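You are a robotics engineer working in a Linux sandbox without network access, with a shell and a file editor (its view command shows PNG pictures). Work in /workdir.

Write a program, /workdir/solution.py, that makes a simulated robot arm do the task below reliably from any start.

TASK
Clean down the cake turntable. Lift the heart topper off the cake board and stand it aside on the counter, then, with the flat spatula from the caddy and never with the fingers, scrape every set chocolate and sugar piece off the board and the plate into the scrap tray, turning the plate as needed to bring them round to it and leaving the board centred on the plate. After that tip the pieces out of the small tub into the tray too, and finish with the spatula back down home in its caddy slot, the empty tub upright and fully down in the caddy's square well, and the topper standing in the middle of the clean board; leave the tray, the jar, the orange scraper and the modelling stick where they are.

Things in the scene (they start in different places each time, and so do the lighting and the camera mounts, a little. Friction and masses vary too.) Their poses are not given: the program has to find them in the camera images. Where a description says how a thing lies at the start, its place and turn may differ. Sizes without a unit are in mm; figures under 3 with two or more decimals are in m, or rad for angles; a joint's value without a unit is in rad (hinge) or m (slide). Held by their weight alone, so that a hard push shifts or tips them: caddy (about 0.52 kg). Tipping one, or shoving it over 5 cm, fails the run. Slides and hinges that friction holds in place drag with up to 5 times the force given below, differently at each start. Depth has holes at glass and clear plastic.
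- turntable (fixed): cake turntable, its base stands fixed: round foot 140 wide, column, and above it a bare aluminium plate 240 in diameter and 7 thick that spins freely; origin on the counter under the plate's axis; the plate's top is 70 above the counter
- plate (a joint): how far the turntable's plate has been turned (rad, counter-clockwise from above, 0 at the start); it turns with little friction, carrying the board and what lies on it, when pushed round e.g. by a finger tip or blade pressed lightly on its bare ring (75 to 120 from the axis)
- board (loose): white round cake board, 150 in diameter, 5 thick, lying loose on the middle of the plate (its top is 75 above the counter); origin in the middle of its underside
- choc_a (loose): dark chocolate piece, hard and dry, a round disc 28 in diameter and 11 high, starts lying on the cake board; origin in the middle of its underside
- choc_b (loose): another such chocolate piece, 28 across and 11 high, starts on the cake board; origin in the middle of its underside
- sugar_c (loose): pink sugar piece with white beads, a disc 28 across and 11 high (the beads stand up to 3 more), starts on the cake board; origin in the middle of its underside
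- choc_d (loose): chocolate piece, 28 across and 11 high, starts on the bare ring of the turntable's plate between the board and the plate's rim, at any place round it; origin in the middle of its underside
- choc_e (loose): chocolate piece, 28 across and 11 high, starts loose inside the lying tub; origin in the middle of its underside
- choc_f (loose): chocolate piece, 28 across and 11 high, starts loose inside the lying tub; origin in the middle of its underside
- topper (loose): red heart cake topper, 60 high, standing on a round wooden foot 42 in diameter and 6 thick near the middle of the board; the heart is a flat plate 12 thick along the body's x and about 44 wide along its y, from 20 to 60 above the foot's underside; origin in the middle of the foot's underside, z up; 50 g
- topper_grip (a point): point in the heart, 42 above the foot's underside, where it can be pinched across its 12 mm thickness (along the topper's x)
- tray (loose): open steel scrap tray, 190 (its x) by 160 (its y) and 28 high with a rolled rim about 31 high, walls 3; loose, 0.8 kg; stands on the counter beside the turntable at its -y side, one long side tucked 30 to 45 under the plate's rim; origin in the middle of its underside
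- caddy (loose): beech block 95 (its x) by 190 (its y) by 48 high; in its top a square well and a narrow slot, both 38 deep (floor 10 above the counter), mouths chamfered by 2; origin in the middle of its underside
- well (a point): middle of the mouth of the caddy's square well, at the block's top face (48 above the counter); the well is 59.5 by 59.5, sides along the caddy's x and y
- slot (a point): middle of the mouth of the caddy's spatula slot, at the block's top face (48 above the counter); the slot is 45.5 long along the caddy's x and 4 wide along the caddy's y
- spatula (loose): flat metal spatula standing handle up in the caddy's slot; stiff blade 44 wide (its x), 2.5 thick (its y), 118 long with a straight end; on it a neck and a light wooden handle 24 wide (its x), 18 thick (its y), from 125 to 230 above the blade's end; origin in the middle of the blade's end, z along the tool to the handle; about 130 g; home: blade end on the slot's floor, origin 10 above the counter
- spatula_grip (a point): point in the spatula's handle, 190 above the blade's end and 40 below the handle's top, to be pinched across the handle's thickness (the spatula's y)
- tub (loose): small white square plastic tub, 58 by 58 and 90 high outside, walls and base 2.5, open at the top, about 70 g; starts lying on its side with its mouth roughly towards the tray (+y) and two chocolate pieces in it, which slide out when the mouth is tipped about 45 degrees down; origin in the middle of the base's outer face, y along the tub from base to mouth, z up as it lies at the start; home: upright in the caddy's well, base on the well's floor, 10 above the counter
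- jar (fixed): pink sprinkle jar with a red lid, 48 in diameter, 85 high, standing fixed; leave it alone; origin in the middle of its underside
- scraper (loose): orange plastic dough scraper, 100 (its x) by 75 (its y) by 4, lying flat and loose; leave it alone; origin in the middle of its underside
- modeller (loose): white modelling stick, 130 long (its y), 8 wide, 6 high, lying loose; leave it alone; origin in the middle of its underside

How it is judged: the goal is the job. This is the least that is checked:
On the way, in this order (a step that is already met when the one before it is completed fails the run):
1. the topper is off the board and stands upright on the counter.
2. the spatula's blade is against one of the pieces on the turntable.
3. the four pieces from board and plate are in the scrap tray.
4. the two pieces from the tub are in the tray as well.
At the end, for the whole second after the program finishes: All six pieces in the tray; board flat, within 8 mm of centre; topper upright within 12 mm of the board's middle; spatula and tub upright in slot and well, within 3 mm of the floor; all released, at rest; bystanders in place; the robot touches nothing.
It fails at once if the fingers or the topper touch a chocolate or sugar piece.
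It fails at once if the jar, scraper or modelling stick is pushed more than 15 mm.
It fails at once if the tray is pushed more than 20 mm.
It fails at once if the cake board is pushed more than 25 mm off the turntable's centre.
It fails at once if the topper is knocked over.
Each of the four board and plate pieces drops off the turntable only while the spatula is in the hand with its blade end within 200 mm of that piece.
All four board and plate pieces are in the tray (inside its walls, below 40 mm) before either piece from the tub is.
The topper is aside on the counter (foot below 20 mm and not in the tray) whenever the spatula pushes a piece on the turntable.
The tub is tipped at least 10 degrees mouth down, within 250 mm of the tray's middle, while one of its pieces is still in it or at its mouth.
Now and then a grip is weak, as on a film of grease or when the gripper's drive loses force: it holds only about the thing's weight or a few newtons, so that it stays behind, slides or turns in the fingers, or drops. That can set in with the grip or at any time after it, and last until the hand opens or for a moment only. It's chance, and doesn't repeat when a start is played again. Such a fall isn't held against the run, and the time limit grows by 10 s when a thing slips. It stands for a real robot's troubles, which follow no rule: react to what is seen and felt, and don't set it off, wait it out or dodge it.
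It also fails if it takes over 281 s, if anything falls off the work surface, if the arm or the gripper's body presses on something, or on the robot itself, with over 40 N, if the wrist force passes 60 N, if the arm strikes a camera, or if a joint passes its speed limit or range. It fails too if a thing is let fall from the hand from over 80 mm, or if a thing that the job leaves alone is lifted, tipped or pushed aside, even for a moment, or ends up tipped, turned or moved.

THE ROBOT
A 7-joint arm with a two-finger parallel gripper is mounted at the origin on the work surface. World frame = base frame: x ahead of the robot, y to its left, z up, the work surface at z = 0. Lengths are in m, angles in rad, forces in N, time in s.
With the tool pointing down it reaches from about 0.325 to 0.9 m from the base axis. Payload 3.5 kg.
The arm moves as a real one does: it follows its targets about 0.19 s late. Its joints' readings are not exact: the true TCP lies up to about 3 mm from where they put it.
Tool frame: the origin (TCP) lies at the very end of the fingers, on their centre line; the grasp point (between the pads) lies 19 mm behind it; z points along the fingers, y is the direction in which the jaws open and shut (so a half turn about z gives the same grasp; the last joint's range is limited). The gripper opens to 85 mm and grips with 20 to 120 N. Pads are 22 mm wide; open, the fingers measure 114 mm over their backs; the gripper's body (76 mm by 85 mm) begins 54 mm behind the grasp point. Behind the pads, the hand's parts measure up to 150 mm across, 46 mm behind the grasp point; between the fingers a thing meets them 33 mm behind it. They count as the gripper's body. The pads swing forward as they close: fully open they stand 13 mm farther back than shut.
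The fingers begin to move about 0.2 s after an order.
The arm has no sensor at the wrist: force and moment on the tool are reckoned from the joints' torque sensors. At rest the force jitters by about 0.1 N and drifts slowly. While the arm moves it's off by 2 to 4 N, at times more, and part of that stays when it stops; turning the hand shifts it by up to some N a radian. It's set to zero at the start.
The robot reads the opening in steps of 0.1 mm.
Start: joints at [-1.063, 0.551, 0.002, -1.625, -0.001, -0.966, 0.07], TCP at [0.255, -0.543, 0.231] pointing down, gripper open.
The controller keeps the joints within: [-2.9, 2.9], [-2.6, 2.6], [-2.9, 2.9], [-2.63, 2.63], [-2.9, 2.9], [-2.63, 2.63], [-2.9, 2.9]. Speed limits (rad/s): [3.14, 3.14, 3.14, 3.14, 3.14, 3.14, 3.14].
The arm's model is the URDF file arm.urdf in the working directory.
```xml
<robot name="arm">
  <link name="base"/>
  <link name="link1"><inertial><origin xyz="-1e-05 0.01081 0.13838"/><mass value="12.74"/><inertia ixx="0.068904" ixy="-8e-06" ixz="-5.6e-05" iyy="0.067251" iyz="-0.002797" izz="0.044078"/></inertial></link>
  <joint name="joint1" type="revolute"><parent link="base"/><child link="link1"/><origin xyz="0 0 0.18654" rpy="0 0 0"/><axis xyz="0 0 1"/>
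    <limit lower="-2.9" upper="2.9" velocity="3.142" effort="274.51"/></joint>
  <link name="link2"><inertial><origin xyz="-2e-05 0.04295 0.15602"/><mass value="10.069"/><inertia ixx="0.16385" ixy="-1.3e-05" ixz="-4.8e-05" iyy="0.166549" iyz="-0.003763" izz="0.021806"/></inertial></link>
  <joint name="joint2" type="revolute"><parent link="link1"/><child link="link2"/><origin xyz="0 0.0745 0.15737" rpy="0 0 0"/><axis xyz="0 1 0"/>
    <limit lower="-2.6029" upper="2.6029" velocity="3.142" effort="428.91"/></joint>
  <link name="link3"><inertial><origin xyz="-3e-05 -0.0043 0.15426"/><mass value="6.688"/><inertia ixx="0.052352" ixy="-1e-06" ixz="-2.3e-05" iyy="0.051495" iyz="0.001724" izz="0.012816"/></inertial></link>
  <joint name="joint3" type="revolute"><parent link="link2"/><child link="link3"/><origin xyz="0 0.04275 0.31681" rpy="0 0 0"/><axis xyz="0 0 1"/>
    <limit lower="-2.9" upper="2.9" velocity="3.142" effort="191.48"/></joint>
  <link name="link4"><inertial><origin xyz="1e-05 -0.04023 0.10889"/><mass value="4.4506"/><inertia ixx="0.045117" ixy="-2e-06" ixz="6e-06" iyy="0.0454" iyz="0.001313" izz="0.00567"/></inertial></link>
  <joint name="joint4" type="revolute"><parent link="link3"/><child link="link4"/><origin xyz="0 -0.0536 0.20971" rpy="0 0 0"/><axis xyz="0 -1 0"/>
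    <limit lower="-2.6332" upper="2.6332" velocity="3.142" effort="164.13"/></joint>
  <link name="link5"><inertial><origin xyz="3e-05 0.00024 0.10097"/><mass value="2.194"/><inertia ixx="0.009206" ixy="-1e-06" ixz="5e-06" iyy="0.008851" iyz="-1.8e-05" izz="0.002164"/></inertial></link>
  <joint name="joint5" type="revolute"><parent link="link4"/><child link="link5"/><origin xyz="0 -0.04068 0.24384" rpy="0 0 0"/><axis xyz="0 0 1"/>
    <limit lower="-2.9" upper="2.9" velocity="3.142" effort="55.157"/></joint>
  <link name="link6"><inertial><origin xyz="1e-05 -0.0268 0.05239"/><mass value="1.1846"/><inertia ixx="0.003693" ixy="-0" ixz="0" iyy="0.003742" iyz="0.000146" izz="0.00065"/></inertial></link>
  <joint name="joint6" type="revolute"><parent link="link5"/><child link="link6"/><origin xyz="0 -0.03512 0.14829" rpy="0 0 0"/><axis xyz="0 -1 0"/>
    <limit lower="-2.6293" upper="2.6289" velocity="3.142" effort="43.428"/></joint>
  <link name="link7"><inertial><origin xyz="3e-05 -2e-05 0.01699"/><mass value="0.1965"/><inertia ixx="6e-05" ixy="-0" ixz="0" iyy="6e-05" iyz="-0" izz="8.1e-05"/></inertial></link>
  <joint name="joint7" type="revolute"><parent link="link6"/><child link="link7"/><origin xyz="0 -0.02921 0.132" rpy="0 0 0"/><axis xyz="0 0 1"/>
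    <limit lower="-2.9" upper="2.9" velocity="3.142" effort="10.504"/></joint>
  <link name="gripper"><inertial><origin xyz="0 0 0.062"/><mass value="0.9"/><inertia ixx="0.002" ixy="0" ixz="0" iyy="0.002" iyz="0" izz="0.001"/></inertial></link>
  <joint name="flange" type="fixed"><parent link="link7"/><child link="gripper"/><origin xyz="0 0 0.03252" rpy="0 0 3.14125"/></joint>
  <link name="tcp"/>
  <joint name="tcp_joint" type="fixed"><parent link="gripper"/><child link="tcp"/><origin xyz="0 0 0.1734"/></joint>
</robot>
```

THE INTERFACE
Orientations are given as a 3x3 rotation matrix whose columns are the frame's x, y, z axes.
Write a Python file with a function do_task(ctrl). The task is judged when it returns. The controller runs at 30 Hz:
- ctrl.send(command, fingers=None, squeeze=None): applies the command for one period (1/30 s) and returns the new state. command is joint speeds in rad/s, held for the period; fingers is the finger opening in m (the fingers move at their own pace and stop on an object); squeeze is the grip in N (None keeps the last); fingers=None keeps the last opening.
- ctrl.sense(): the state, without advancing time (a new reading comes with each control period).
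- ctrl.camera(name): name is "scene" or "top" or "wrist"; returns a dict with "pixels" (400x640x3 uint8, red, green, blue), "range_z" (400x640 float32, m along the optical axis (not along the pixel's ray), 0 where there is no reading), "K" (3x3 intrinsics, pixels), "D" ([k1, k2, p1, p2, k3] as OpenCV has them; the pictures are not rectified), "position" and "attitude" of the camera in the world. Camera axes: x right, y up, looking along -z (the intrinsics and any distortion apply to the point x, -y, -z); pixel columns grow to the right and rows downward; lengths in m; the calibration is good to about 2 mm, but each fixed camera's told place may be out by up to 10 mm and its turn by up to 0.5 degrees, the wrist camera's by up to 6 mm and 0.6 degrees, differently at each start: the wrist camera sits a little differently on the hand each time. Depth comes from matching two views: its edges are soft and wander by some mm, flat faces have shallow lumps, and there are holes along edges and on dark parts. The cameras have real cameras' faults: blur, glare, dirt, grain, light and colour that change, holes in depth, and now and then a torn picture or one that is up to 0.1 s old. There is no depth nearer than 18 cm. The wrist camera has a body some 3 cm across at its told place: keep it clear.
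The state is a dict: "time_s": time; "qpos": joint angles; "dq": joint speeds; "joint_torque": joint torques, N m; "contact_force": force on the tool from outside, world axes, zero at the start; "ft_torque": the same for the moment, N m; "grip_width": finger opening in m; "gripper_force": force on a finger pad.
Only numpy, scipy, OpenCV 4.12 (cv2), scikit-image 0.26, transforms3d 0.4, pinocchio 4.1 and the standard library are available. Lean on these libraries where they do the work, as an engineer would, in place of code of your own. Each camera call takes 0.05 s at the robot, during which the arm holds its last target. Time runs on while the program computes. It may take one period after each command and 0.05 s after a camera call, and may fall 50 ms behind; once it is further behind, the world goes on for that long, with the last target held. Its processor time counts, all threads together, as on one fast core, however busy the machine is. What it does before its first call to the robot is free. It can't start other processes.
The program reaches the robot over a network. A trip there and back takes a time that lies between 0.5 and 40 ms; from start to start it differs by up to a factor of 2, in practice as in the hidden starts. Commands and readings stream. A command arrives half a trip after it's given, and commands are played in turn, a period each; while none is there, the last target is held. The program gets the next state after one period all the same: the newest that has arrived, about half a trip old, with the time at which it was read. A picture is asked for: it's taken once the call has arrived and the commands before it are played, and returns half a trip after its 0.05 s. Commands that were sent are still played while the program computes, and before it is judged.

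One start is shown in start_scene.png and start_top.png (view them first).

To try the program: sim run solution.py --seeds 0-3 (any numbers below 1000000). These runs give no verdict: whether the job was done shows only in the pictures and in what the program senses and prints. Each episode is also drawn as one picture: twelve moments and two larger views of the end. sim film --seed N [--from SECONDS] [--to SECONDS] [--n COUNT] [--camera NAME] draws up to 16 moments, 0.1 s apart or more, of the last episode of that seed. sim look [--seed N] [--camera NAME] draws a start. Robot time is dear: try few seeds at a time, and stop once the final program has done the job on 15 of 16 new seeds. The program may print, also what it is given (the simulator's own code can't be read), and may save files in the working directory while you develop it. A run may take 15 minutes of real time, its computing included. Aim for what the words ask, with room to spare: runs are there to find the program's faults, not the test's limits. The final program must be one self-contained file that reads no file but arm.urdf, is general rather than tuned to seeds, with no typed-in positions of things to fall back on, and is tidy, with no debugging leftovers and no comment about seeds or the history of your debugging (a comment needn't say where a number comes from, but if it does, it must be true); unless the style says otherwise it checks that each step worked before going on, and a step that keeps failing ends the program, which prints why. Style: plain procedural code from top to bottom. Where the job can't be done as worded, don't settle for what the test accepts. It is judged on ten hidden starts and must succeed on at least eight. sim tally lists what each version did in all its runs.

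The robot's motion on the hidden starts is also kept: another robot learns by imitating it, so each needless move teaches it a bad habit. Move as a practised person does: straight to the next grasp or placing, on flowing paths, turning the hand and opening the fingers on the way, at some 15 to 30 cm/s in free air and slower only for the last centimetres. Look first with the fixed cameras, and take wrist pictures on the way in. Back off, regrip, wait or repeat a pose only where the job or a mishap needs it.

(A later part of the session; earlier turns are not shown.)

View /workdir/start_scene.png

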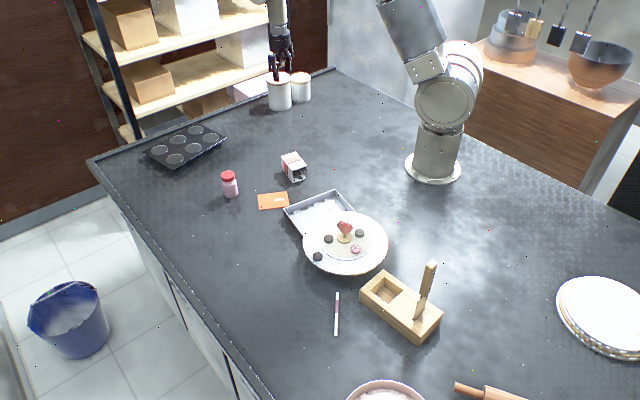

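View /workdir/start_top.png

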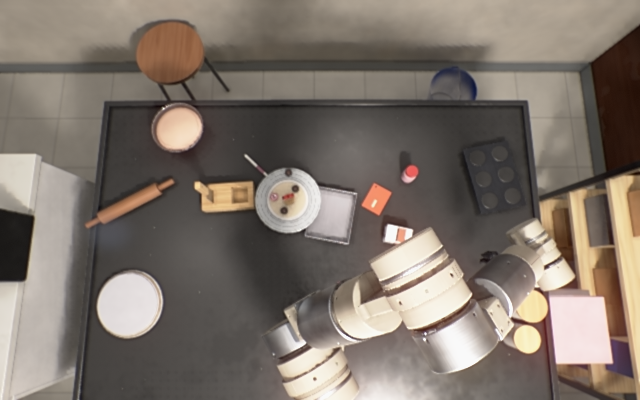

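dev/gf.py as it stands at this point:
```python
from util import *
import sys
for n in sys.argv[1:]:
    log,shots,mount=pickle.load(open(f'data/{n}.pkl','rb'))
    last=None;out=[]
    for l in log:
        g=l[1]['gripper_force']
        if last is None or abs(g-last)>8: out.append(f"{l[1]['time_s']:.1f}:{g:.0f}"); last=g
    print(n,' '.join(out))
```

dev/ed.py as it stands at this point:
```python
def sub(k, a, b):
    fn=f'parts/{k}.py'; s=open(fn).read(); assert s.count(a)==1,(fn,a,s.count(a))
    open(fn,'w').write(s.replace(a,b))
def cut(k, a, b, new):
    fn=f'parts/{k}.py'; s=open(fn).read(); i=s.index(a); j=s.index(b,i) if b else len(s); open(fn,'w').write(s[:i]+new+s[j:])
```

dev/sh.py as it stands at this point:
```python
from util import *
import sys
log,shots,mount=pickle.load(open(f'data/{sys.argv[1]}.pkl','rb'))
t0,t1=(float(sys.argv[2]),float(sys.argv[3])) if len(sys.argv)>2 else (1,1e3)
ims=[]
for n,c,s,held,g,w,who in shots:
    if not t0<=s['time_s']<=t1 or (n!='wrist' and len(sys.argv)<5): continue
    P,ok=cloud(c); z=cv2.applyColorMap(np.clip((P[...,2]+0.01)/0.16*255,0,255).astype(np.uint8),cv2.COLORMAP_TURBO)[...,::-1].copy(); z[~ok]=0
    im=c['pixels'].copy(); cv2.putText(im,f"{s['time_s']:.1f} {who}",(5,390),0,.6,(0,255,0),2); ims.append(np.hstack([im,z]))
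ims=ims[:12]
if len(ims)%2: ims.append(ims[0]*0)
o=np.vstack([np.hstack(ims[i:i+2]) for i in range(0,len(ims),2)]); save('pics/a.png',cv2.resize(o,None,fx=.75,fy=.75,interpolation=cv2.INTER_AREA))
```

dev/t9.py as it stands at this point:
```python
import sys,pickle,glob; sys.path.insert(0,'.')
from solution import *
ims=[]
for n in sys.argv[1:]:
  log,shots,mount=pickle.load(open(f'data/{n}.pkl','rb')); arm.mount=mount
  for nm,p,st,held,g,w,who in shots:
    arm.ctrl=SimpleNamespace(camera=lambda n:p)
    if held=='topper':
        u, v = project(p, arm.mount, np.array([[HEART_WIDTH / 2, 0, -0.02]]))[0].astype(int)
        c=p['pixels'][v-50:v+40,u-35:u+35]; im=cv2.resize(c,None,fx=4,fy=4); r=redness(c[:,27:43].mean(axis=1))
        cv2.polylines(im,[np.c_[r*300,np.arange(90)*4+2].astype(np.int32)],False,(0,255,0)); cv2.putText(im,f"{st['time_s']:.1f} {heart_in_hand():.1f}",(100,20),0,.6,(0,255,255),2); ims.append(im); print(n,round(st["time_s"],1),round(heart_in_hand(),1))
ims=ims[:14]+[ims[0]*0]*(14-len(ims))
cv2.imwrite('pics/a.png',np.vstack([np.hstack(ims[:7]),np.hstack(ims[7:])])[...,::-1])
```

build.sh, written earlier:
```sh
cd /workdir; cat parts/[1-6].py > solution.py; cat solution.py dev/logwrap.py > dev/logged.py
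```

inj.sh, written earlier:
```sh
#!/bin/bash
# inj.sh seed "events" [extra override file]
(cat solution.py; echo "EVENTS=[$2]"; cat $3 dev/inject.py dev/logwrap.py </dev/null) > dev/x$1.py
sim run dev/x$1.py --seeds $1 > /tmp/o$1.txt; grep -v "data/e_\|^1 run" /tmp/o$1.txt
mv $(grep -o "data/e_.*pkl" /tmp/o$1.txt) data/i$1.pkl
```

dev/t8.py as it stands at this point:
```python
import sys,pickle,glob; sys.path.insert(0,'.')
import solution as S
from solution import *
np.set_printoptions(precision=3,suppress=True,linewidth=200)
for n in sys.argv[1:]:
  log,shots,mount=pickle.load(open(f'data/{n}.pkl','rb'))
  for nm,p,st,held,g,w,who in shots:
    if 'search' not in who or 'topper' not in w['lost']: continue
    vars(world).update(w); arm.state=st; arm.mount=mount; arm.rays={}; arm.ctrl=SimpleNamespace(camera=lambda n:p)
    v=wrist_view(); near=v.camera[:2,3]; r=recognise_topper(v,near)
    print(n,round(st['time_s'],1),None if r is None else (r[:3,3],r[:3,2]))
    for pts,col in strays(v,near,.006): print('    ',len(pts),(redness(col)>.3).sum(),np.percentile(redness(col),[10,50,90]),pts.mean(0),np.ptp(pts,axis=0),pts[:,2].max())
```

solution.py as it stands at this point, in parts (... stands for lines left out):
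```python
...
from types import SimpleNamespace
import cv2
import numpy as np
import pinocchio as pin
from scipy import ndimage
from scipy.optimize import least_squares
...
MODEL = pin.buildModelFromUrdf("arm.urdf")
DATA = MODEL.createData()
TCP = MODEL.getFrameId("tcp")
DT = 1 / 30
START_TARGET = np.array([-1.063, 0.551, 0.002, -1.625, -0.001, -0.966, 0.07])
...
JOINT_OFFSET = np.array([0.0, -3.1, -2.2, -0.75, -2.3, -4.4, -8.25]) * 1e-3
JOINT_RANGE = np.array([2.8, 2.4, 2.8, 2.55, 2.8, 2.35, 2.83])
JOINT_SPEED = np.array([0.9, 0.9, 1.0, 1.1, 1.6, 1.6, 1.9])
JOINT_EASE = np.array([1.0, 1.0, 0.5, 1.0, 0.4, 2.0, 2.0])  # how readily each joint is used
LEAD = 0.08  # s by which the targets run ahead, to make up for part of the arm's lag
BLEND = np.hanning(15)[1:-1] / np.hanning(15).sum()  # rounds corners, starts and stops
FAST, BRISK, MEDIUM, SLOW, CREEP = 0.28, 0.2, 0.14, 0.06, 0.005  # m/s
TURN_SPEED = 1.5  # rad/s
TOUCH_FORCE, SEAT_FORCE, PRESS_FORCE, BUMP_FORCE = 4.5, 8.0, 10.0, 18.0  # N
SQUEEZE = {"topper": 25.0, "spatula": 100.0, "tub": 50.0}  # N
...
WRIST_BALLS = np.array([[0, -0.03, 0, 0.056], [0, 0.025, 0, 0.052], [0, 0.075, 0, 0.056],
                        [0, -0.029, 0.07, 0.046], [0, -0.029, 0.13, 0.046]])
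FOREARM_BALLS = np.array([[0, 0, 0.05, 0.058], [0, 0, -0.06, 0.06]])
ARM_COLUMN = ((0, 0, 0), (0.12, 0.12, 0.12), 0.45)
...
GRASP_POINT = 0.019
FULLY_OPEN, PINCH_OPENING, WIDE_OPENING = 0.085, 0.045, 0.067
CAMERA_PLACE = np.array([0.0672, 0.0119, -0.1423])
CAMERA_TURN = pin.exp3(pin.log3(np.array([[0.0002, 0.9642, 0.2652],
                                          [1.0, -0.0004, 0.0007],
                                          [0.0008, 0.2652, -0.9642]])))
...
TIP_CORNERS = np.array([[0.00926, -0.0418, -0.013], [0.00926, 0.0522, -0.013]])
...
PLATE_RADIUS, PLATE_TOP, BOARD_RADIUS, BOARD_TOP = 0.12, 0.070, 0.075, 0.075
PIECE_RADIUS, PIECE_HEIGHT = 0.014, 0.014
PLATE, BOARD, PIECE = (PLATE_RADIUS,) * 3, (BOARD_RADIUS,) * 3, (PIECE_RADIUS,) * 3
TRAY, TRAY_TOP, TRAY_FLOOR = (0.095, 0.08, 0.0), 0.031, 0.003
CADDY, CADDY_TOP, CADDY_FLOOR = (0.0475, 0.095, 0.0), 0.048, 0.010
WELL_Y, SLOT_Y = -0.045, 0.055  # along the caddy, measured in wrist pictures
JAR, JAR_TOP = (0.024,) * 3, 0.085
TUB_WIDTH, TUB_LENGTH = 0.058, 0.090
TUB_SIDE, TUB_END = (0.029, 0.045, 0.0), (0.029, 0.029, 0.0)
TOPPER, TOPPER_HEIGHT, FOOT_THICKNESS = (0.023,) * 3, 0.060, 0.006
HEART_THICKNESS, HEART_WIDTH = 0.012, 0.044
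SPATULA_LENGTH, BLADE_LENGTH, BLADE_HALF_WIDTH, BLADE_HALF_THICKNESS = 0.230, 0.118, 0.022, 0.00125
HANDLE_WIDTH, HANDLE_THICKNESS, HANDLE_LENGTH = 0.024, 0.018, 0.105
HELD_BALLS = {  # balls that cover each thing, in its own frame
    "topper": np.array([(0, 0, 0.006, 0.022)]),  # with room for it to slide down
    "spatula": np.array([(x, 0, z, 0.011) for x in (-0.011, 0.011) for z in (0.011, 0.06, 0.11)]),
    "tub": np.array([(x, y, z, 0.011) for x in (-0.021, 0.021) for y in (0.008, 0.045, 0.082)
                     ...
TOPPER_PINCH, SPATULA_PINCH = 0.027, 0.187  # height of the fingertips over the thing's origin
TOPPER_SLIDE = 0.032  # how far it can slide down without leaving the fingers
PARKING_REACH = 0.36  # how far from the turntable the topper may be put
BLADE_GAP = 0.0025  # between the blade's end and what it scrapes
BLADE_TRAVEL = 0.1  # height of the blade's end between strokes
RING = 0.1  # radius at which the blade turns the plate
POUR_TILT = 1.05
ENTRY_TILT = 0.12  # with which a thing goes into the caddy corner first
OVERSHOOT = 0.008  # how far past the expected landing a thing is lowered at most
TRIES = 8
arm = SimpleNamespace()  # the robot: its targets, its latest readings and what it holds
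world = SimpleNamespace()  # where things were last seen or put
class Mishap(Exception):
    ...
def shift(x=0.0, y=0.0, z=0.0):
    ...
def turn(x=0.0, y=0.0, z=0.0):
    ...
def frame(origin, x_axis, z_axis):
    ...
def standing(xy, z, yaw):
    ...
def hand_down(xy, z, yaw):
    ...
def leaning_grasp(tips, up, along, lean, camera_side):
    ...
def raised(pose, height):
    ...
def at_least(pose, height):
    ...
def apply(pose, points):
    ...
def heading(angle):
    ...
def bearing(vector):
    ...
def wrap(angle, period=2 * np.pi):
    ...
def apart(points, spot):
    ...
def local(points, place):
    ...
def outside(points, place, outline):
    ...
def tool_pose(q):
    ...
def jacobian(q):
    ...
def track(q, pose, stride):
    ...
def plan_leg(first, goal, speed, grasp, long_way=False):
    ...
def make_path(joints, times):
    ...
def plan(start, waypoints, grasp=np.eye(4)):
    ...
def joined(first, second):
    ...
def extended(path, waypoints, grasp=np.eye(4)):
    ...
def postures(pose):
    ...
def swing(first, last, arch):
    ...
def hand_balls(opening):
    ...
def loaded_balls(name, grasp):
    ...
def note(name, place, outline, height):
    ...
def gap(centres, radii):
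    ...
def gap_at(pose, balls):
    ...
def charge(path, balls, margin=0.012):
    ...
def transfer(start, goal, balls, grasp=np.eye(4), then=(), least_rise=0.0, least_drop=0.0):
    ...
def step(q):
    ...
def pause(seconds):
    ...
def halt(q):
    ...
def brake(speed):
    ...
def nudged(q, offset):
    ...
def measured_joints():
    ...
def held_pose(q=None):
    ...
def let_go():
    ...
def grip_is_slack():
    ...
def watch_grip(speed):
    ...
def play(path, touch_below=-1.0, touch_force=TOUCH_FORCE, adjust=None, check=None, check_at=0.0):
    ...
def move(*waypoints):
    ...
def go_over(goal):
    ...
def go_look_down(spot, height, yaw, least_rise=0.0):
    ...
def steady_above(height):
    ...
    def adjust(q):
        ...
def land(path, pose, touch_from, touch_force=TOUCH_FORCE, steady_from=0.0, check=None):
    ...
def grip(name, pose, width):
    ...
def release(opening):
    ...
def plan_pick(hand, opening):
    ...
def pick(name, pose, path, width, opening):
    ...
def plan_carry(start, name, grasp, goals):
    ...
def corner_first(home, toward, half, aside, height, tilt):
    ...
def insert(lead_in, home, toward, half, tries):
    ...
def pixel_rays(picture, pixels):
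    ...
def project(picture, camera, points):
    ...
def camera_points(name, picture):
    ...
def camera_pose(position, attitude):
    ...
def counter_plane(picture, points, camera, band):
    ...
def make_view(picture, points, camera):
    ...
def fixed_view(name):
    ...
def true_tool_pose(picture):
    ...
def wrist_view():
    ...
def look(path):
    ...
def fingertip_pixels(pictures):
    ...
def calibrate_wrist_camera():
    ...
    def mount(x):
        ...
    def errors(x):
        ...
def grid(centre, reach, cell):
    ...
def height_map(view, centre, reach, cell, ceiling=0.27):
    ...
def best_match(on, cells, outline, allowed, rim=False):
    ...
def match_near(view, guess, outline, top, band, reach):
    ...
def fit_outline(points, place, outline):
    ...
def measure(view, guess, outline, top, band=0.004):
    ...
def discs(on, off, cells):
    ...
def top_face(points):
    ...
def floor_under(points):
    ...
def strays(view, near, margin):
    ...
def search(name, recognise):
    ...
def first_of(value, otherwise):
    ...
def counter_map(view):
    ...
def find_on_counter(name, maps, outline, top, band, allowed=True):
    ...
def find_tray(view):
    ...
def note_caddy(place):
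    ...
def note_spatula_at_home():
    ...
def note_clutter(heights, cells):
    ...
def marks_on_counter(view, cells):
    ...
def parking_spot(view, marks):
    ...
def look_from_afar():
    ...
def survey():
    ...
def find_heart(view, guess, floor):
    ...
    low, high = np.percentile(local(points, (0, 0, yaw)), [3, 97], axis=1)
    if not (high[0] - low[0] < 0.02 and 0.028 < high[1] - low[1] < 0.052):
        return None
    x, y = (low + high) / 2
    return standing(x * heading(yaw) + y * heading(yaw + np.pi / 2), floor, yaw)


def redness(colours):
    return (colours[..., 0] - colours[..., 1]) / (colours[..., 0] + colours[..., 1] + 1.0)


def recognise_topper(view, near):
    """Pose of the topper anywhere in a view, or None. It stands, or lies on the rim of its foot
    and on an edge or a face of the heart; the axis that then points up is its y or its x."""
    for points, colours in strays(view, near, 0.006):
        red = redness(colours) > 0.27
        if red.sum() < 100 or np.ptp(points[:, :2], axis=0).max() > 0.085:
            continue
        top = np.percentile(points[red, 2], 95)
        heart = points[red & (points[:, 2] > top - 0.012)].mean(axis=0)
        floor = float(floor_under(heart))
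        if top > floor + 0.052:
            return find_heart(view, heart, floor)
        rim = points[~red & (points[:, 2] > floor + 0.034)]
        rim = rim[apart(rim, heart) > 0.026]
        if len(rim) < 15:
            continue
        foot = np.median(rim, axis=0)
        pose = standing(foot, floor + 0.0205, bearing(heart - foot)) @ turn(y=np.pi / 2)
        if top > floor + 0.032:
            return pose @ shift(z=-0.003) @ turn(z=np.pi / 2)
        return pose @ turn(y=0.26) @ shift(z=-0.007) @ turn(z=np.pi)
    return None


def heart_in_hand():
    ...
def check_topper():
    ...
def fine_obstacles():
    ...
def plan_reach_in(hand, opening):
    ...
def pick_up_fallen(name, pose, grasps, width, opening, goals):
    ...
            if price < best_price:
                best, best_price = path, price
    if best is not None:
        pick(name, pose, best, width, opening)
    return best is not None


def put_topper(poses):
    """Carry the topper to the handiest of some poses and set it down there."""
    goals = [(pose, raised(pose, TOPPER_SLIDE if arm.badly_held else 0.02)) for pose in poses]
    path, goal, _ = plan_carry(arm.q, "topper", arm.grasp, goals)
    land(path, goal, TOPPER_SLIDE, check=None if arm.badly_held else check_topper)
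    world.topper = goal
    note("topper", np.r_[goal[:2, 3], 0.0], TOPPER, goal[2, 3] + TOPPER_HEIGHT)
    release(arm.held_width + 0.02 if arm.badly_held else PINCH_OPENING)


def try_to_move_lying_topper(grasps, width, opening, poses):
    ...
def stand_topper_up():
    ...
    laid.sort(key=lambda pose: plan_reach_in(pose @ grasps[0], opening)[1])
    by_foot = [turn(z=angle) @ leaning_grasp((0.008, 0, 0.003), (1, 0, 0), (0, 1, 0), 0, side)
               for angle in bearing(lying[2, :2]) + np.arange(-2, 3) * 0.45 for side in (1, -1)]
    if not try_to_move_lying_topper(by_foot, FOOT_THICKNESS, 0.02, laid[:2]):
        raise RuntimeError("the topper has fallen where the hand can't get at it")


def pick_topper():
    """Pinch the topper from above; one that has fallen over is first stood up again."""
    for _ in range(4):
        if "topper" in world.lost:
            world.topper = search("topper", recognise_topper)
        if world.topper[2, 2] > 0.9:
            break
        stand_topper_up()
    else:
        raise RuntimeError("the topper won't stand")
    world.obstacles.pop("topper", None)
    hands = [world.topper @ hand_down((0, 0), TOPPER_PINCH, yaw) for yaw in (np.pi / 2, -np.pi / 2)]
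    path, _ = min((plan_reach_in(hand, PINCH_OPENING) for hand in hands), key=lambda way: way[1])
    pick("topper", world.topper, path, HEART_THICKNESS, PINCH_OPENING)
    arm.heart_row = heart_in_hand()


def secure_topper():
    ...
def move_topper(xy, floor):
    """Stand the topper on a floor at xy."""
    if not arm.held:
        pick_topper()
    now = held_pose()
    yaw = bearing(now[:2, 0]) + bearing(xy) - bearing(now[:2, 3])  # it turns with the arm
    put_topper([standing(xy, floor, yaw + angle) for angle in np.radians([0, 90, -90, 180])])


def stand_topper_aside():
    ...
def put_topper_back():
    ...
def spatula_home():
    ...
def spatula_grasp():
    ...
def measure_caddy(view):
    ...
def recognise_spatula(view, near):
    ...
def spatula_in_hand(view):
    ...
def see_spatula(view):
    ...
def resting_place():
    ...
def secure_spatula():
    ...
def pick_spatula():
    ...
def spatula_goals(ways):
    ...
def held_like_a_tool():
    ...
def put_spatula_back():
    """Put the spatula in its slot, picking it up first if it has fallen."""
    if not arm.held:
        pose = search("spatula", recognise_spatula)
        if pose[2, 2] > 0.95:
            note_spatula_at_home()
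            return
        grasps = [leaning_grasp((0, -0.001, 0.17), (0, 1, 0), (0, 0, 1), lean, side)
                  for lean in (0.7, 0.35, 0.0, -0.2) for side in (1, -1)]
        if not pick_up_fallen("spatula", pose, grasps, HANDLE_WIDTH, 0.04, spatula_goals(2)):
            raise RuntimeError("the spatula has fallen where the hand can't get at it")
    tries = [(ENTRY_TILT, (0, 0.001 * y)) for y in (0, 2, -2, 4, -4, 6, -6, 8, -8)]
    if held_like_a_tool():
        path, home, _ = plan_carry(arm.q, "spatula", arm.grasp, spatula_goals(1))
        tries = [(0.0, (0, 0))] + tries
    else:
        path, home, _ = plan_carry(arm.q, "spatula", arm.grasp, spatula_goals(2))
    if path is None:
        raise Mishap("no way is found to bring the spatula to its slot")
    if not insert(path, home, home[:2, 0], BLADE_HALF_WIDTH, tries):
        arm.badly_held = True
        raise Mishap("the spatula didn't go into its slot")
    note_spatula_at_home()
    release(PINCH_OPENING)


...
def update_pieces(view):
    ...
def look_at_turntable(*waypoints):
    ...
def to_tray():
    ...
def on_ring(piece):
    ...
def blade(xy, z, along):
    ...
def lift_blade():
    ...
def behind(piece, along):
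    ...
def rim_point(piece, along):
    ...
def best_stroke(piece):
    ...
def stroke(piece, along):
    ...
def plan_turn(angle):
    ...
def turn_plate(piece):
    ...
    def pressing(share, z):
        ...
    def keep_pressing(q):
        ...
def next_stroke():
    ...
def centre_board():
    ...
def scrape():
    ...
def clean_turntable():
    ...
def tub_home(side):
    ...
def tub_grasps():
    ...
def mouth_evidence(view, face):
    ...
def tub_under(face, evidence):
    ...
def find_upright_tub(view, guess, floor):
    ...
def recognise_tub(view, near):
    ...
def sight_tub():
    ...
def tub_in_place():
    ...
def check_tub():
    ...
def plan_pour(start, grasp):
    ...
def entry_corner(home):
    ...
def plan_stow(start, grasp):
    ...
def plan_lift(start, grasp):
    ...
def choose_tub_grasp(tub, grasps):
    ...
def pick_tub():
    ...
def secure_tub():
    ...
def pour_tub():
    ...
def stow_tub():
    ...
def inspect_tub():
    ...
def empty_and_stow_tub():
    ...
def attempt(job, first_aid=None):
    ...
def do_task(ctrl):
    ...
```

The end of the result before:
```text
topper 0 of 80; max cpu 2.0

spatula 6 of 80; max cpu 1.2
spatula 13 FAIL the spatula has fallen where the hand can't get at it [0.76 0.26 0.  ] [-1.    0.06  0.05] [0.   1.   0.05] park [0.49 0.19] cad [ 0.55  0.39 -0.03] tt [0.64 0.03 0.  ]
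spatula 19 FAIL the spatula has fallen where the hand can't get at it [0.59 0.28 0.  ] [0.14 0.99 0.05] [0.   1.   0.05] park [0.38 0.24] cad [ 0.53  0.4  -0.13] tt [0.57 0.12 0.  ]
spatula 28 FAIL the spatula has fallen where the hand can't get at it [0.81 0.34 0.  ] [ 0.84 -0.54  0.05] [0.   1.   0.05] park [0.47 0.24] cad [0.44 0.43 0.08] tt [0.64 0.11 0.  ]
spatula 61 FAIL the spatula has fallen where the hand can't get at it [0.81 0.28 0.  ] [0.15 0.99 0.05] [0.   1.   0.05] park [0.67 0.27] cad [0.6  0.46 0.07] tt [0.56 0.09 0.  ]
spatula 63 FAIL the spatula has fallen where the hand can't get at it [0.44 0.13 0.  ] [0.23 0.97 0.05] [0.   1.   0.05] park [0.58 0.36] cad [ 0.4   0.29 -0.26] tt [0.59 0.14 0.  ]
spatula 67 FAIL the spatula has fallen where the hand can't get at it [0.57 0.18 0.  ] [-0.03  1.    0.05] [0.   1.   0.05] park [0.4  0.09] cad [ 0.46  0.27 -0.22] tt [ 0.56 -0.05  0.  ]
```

```bash
cd /workdir && dev/inj.sh 3 "('topper',1,1.0,.001,.1)];ROUNDS=0;[" dev/top.py > /tmp/a1 &
cd /workdir; dev/inj.sh 8 "('topper',1,0.5,.004,.25)];ROUNDS=0;[" dev/top.py > /tmp/a2 &
cd /workdir; dev/inj.sh 9 "('topper',1,1.2,.004,.25)];ROUNDS=0;[" dev/top.py > /tmp/a3 &
wait; cat /tmp/a1 /tmp/a2 /tmp/a3
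```

```text
seed 3: ran (31.65 s, 1.43 s of it while the program computed)
  peaks (forces smoothed over 0.04 s; joint_speed as a share of its limit): {'wrist_N': 13.87, 'joint_speed': 0.6}
  printed:
      rows 21.1 at 5.7
    inject ('topper', 1, 1.0, 0.001, 0.1) at 6.8 [0.402 0.15  0.125]
    At 7.1 s the grip on the topper went slack.
    At 7.3 s the topper slipped out of the fingers.
      rows 19.8 at 22.1
      rows 19.9 at 22.4
      rows 18.1 at 25.7
      rows 17.3 at 27.3
    Done after 30.3 s.
seed 3 drawn, picture: /workdir/pics/film_54_3.png
seed 8: ran (42.04 s, 2.18 s of it while the program computed)
  peaks (forces smoothed over 0.04 s; joint_speed as a share of its limit): {'wrist_N': 15.12, 'joint_speed': 0.6}
  printed:
      rows 22.0 at 5.3
    inject ('topper', 1, 0.5, 0.004, 0.25) at 5.9 [ 0.49  -0.02   0.119]
    At 6.2 s the grip on the topper went slack.
    At 6.6 s the topper slipped out of the fingers.
      rows 19.7 at 32.5
      rows 19.8 at 32.8
      rows 18.4 at 36.2
      rows 17.6 at 37.8
    Done after 40.7 s.
seed 8 drawn, picture: /workdir/pics/film_56_8.png
seed 9: ran (51.08 s, 2.26 s of it while the program computed)
  peaks (forces smoothed over 0.04 s; joint_speed as a share of its limit): {'wrist_N': 14.8, 'joint_speed': 0.6}
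  printed:
      rows 23.1 at 5.9
    inject ('topper', 1, 1.2, 0.004, 0.25) at 7.1 [0.456 0.148 0.123]
    At 7.5 s the grip on the topper went slack.
    At 7.8 s the topper slipped out of the fingers.
      rows 19.6 at 41.6
      rows 19.7 at 41.8
      rows 19.0 at 45.2
      rows 19.1 at 46.7
    Done after 49.7 s.
seed 9 drawn, picture: /workdir/pics/film_55_9.png
```

```bash
cd /workdir && sim film --seed 9 --from 7 --to 43 --n 16 --camera wrist; python3 dev/gf.py i3 i8 i9
```

```bash
cd /workdir && cp $(ls -t pics/part_*_9.png | head -1) pics/a.png
```

View /workdir/pics/a.png

```text
picture: /workdir/pics/part_8_9.png
i3 0.6:0 5.7:27 7.0:0 12.6:25 17.4:0 22.0:25 24.0:0 25.6:8 25.7:25 28.9:0
i8 0.6:0 5.3:27 6.1:0 11.8:30 16.0:0 21.5:25 27.1:0 32.4:8 32.5:25 34.4:0 36.1:8 36.1:25 39.3:0
i9 0.6:0 5.8:8 5.8:26 7.4:0 14.3:31 19.0:0 30.8:25 33.8:16 36.0:30 36.4:0 41.5:27 43.4:0 45.1:8 45.1:26 48.3:0
```

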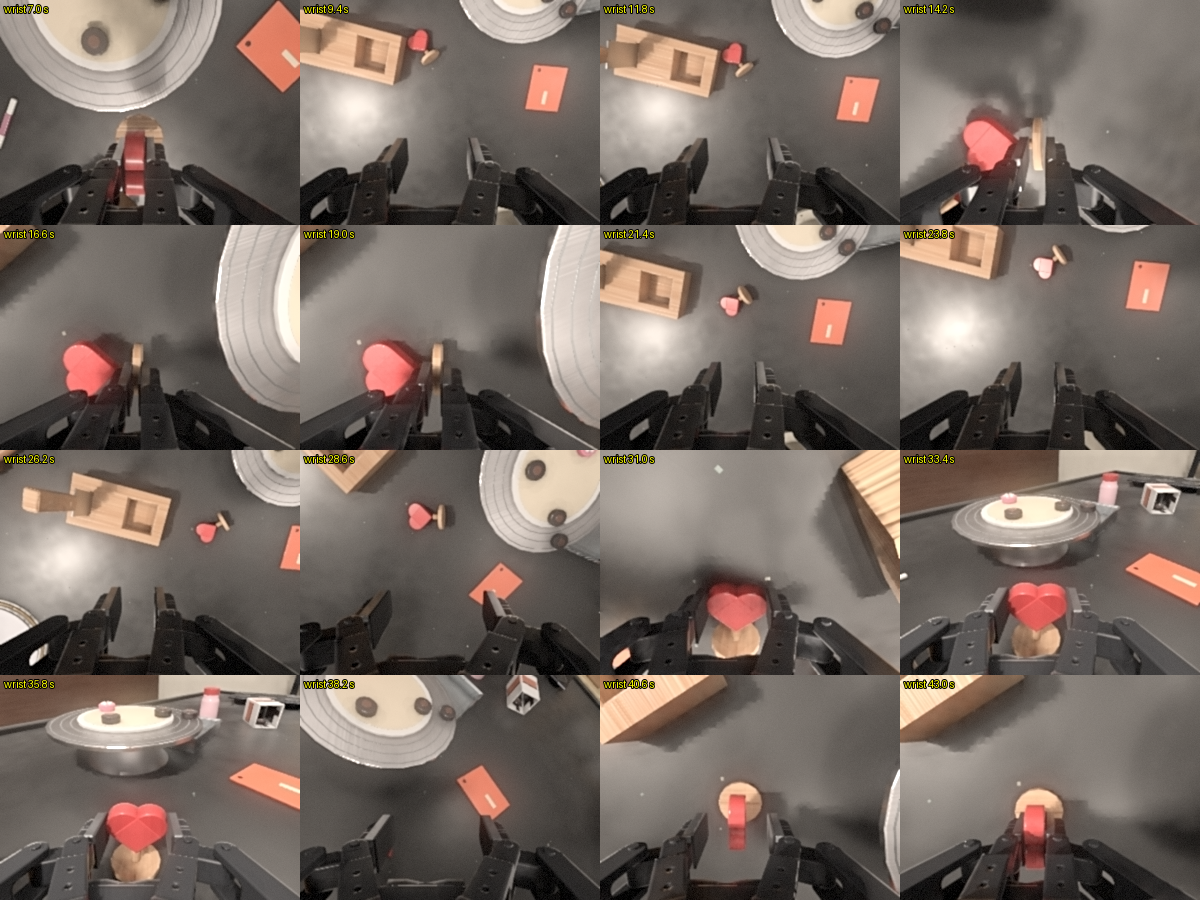

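```bash
cd /workdir && python3 - <<'E'
import sys; sys.path.insert(0,'dev')
from ed import *
cut(4,'def redness','def recognise_topper','')
sub(4,'        red = redness(colours) > 0.27\n','''        r, g, b = colours.T
        red = r - g > np.maximum(0.15 * r, 2 * (g - b))
''')
cut(4,'def pick_topper','    world.obstacles.pop("topper", None)\n    hands','''def recover_topper():
    """Find the lost topper, and stand it up if it has fallen over."""
    for _ in range(4):
        world.topper = search("topper", recognise_topper)
        if world.topper[2, 2] > 0.9:
            del world.lost["topper"]
            note_topper(world.topper)
            return
        stand_topper_up()
    raise RuntimeError("the topper won't stand")


def pick_topper():
    """Pinch the standing topper from above."""
''')
sub(4,'''    world.topper = goal
    note("topper", np.r_[goal[:2, 3], 0.0], TOPPER, goal[2, 3] + TOPPER_HEIGHT)
''','''    note_topper(goal)
''')
sub(4,'def put_topper(','''def note_topper(pose):
    world.topper = pose
    note("topper", np.r_[pose[:2, 3], 0.0], TOPPER, pose[2, 3] + TOPPER_HEIGHT)


def put_topper(''')
sub(4,'''    if not arm.held:
        pick_topper()
''','''    if "topper" in world.lost:
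        recover_topper()
        if floor == world.topper[2, 3] == 0 and apart(world.topper[:2, 3], xy) < 0.02:
            return
    if not arm.held:
        pick_topper()
''')
E
sh dev/build.sh; sed -i 's/for pts,col in strays/for pts,col in [] and strays/' dev/t8.py; python3 dev/t8.py i3 i8 i9 i6 i4
dev/inj.sh 8 "('spatula',1,0.5,.004,.25),('tub',1,1.6,.004,.25)" > /tmp/a1 &
dev/inj.sh 9 "('spatula',1,1.5,.004,.25),('tub',1,0.9,.0006,.1)" > /tmp/a2 &
dev/inj.sh 10 "('spatula',1,9,.004,.25),('tub',1,5.5,.004,.25)" > /tmp/a3 &
dev/inj.sh 11 "('spatula',1,1.0,.0008,.07),('tub',1,7,.004,.25)" > /tmp/a4 &
wait; cat /tmp/a1 /tmp/a2 /tmp/a3 /tmp/a4
```

```text
i3 8.8 (array([0.285, 0.231, 0.022]), array([-0.875,  0.411, -0.257]))
i3 19.7 (array([0.354, 0.195, 0.   ]), array([0., 0., 1.]))
i8 7.7 (array([0.333, 0.171, 0.022]), array([ 0.717, -0.648, -0.257]))
i8 8.9 (array([0.333, 0.172, 0.022]), array([ 0.702, -0.664, -0.257]))
i8 18.5 (array([0.322, 0.145, 0.022]), array([ 0.966, -0.037, -0.257]))
i8 30.1 (array([0.361, 0.142, 0.   ]), array([0., 0., 1.]))
i9 9.2 None
i9 10.4 None
i9 11.5 None
i9 21.2 None
i9 22.5 None
i9 24.1 (array([0.459, 0.126, 0.022]), array([-0.509,  0.821, -0.257]))
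i9 25.5 (array([0.46 , 0.132, 0.022]), array([-0.61 ,  0.75 , -0.257]))
i9 27.0 (array([0.46 , 0.128, 0.022]), array([-0.618,  0.743, -0.257]))
i9 39.2 (array([0.436, 0.164, 0.   ]), array([0., 0., 1.]))
i6 8.3 (array([ 0.585, -0.029,  0.075]), array([0., 0., 1.]))
i6 14.2 (array([0.604, 0.208, 0.   ]), array([0., 0., 1.]))
i6 15.4 (array([0.605, 0.208, 0.   ]), array([0., 0., 1.]))
i6 17.0 None
i6 18.6 (array([0.605, 0.21 , 0.   ]), array([0., 0., 1.]))
i6 20.9 None
i4 8.7 (array([0.286, 0.281, 0.021]), array([ 0.93 , -0.367,  0.   ]))
i4 9.8 (array([0.284, 0.281, 0.021]), array([ 0.937, -0.35 ,  0.   ]))
i4 21.2 (array([0.36 , 0.261, 0.   ]), array([0., 0., 1.]))
seed 8: ran (50.37 s, 0.72 s of it while the program computed)
  peaks (forces smoothed over 0.04 s; joint_speed as a share of its limit): {'wrist_N': 13.64, 'joint_speed': 0.6}
  printed:
    At 12.8 s the grip on the spatula went slack.
    inject ('spatula', 1, 0.5, 0.004, 0.25) at 13.1 [0.414 0.388 0.016]
    inject ('tub', 1, 1.6, 0.004, 0.25) at 47.0 [ 0.361 -0.256  0.128]
    At 47.3 s the grip on the tub went slack.
    At 47.7 s the tub slipped out of the fingers.
    Stopped: no grasp of the tub lets the arm both empty and stow it.
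seed 8 drawn, picture: /workdir/pics/film_58_8.png
seed 9: ran (24.69 s, 0.75 s of it while the program computed)
  peaks (forces smoothed over 0.04 s; joint_speed as a share of its limit): {'wrist_N': 14.36, 'joint_speed': 0.45}
  printed:
    inject ('spatula', 1, 1.5, 0.004, 0.25) at 14.7 [0.537 0.193 0.119]
    At 15.1 s the grip on the spatula went slack.
    At 15.4 s the spatula slipped out of the fingers.
    Stopped: the spatula is nowhere to be found.
seed 9 drawn, picture: /workdir/pics/film_60_9.png
seed 10: ran (99.9 s, 4.56 s of it while the program computed)
  peaks (forces smoothed over 0.04 s; joint_speed as a share of its limit): {'wrist_N': 23.54, 'joint_speed': 0.58}
  printed:
    At 7.4 s the topper has slid in the fingers.
    At 18.9 s the grip on the spatula went slack.
    inject ('tub', 1, 5.5, 0.004, 0.25) at 58.5 [0.658 0.024 0.23 ]
    At 58.9 s the grip on the tub went slack.
    At 70.8 s the grip on the tub went slack.
    Done after 98.5 s.
seed 10 drawn, picture: /workdir/pics/film_59_10.png
seed 11: ran (89.46 s, 3.42 s of it while the program computed)
  peaks (forces smoothed over 0.04 s; joint_speed as a share of its limit): {'wrist_N': 16.01, 'joint_speed': 0.55}
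  printed:
    inject ('spatula', 1, 1.0, 0.0008, 0.07) at 14.1 [0.441 0.286 0.116]
    At 14.4 s the grip on the spatula went slack.
    inject ('tub', 1, 7, 0.004, 0.25) at 49.1 [0.573 0.273 0.185]
    At 49.5 s the grip on the tub went slack.
    At 50.0 s the grip on the tub went slack.
    Done after 88.1 s.
seed 11 drawn, picture: /workdir/pics/film_57_11.png
```

```bash
cd /workdir && python3 dev/gf.py i8 i9 i10 i11; python3 dev/sh.py i9 15 25; cp pics/a.png pics/a3.png; python3 dev/sh.py i8 45 52; sim film --seed 10 --from 58 --to 92 --n 16; sim film --seed 11 --from 49 --to 80 --n 16; python3 dev/t9.py i10
```

View /workdir/pics/a3.png

View /workdir/pics/film_58_8.png

```text
i8 0.6:0 5.3:27 8.4:0 12.4:67 12.4:97 12.7:54 12.7:31 13.3:0 13.6:34 13.6:97 13.8:0 14.6:98 39.6:0 45.2:54 47.2:0
i9 0.6:0 5.8:8 5.9:26 9.1:0 13.1:67 13.1:97 14.9:0
i10 0.6:0 5.8:8 5.8:26 10.9:0 14.9:67 14.9:97 18.8:53 18.8:17 18.9:8 19.3:97 21.0:0 21.8:99 46.9:0 52.9:55 58.8:0 59.0:56 61.9:0 69.0:59 70.7:16 70.7:7 70.8:59 89.5:0 93.8:8 93.8:25 97.1:0
i11 0.6:0 5.8:27 9.0:0 12.9:67 13.0:97 14.3:26 14.4:97 35.2:0 42.0:54 49.4:0 49.6:57 49.9:23 49.9:14 51.0:60 56.0:0 62.0:54 75.5:0 83.7:8 83.7:25 86.7:0
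picture: /workdir/pics/part_9_10.png
picture: /workdir/pics/part_10_11.png
Traceback (most recent call last):
  File "/workdir/dev/t9.py", line 10, in <module>
    c=p['pixels'][v-50:v+40,u-35:u+35]; im=cv2.resize(c,None,fx=4,fy=4); r=redness(c[:,27:43].mean(axis=1))
                                                                           ^^^^^^^
NameError: name 'redness' is not defined
```

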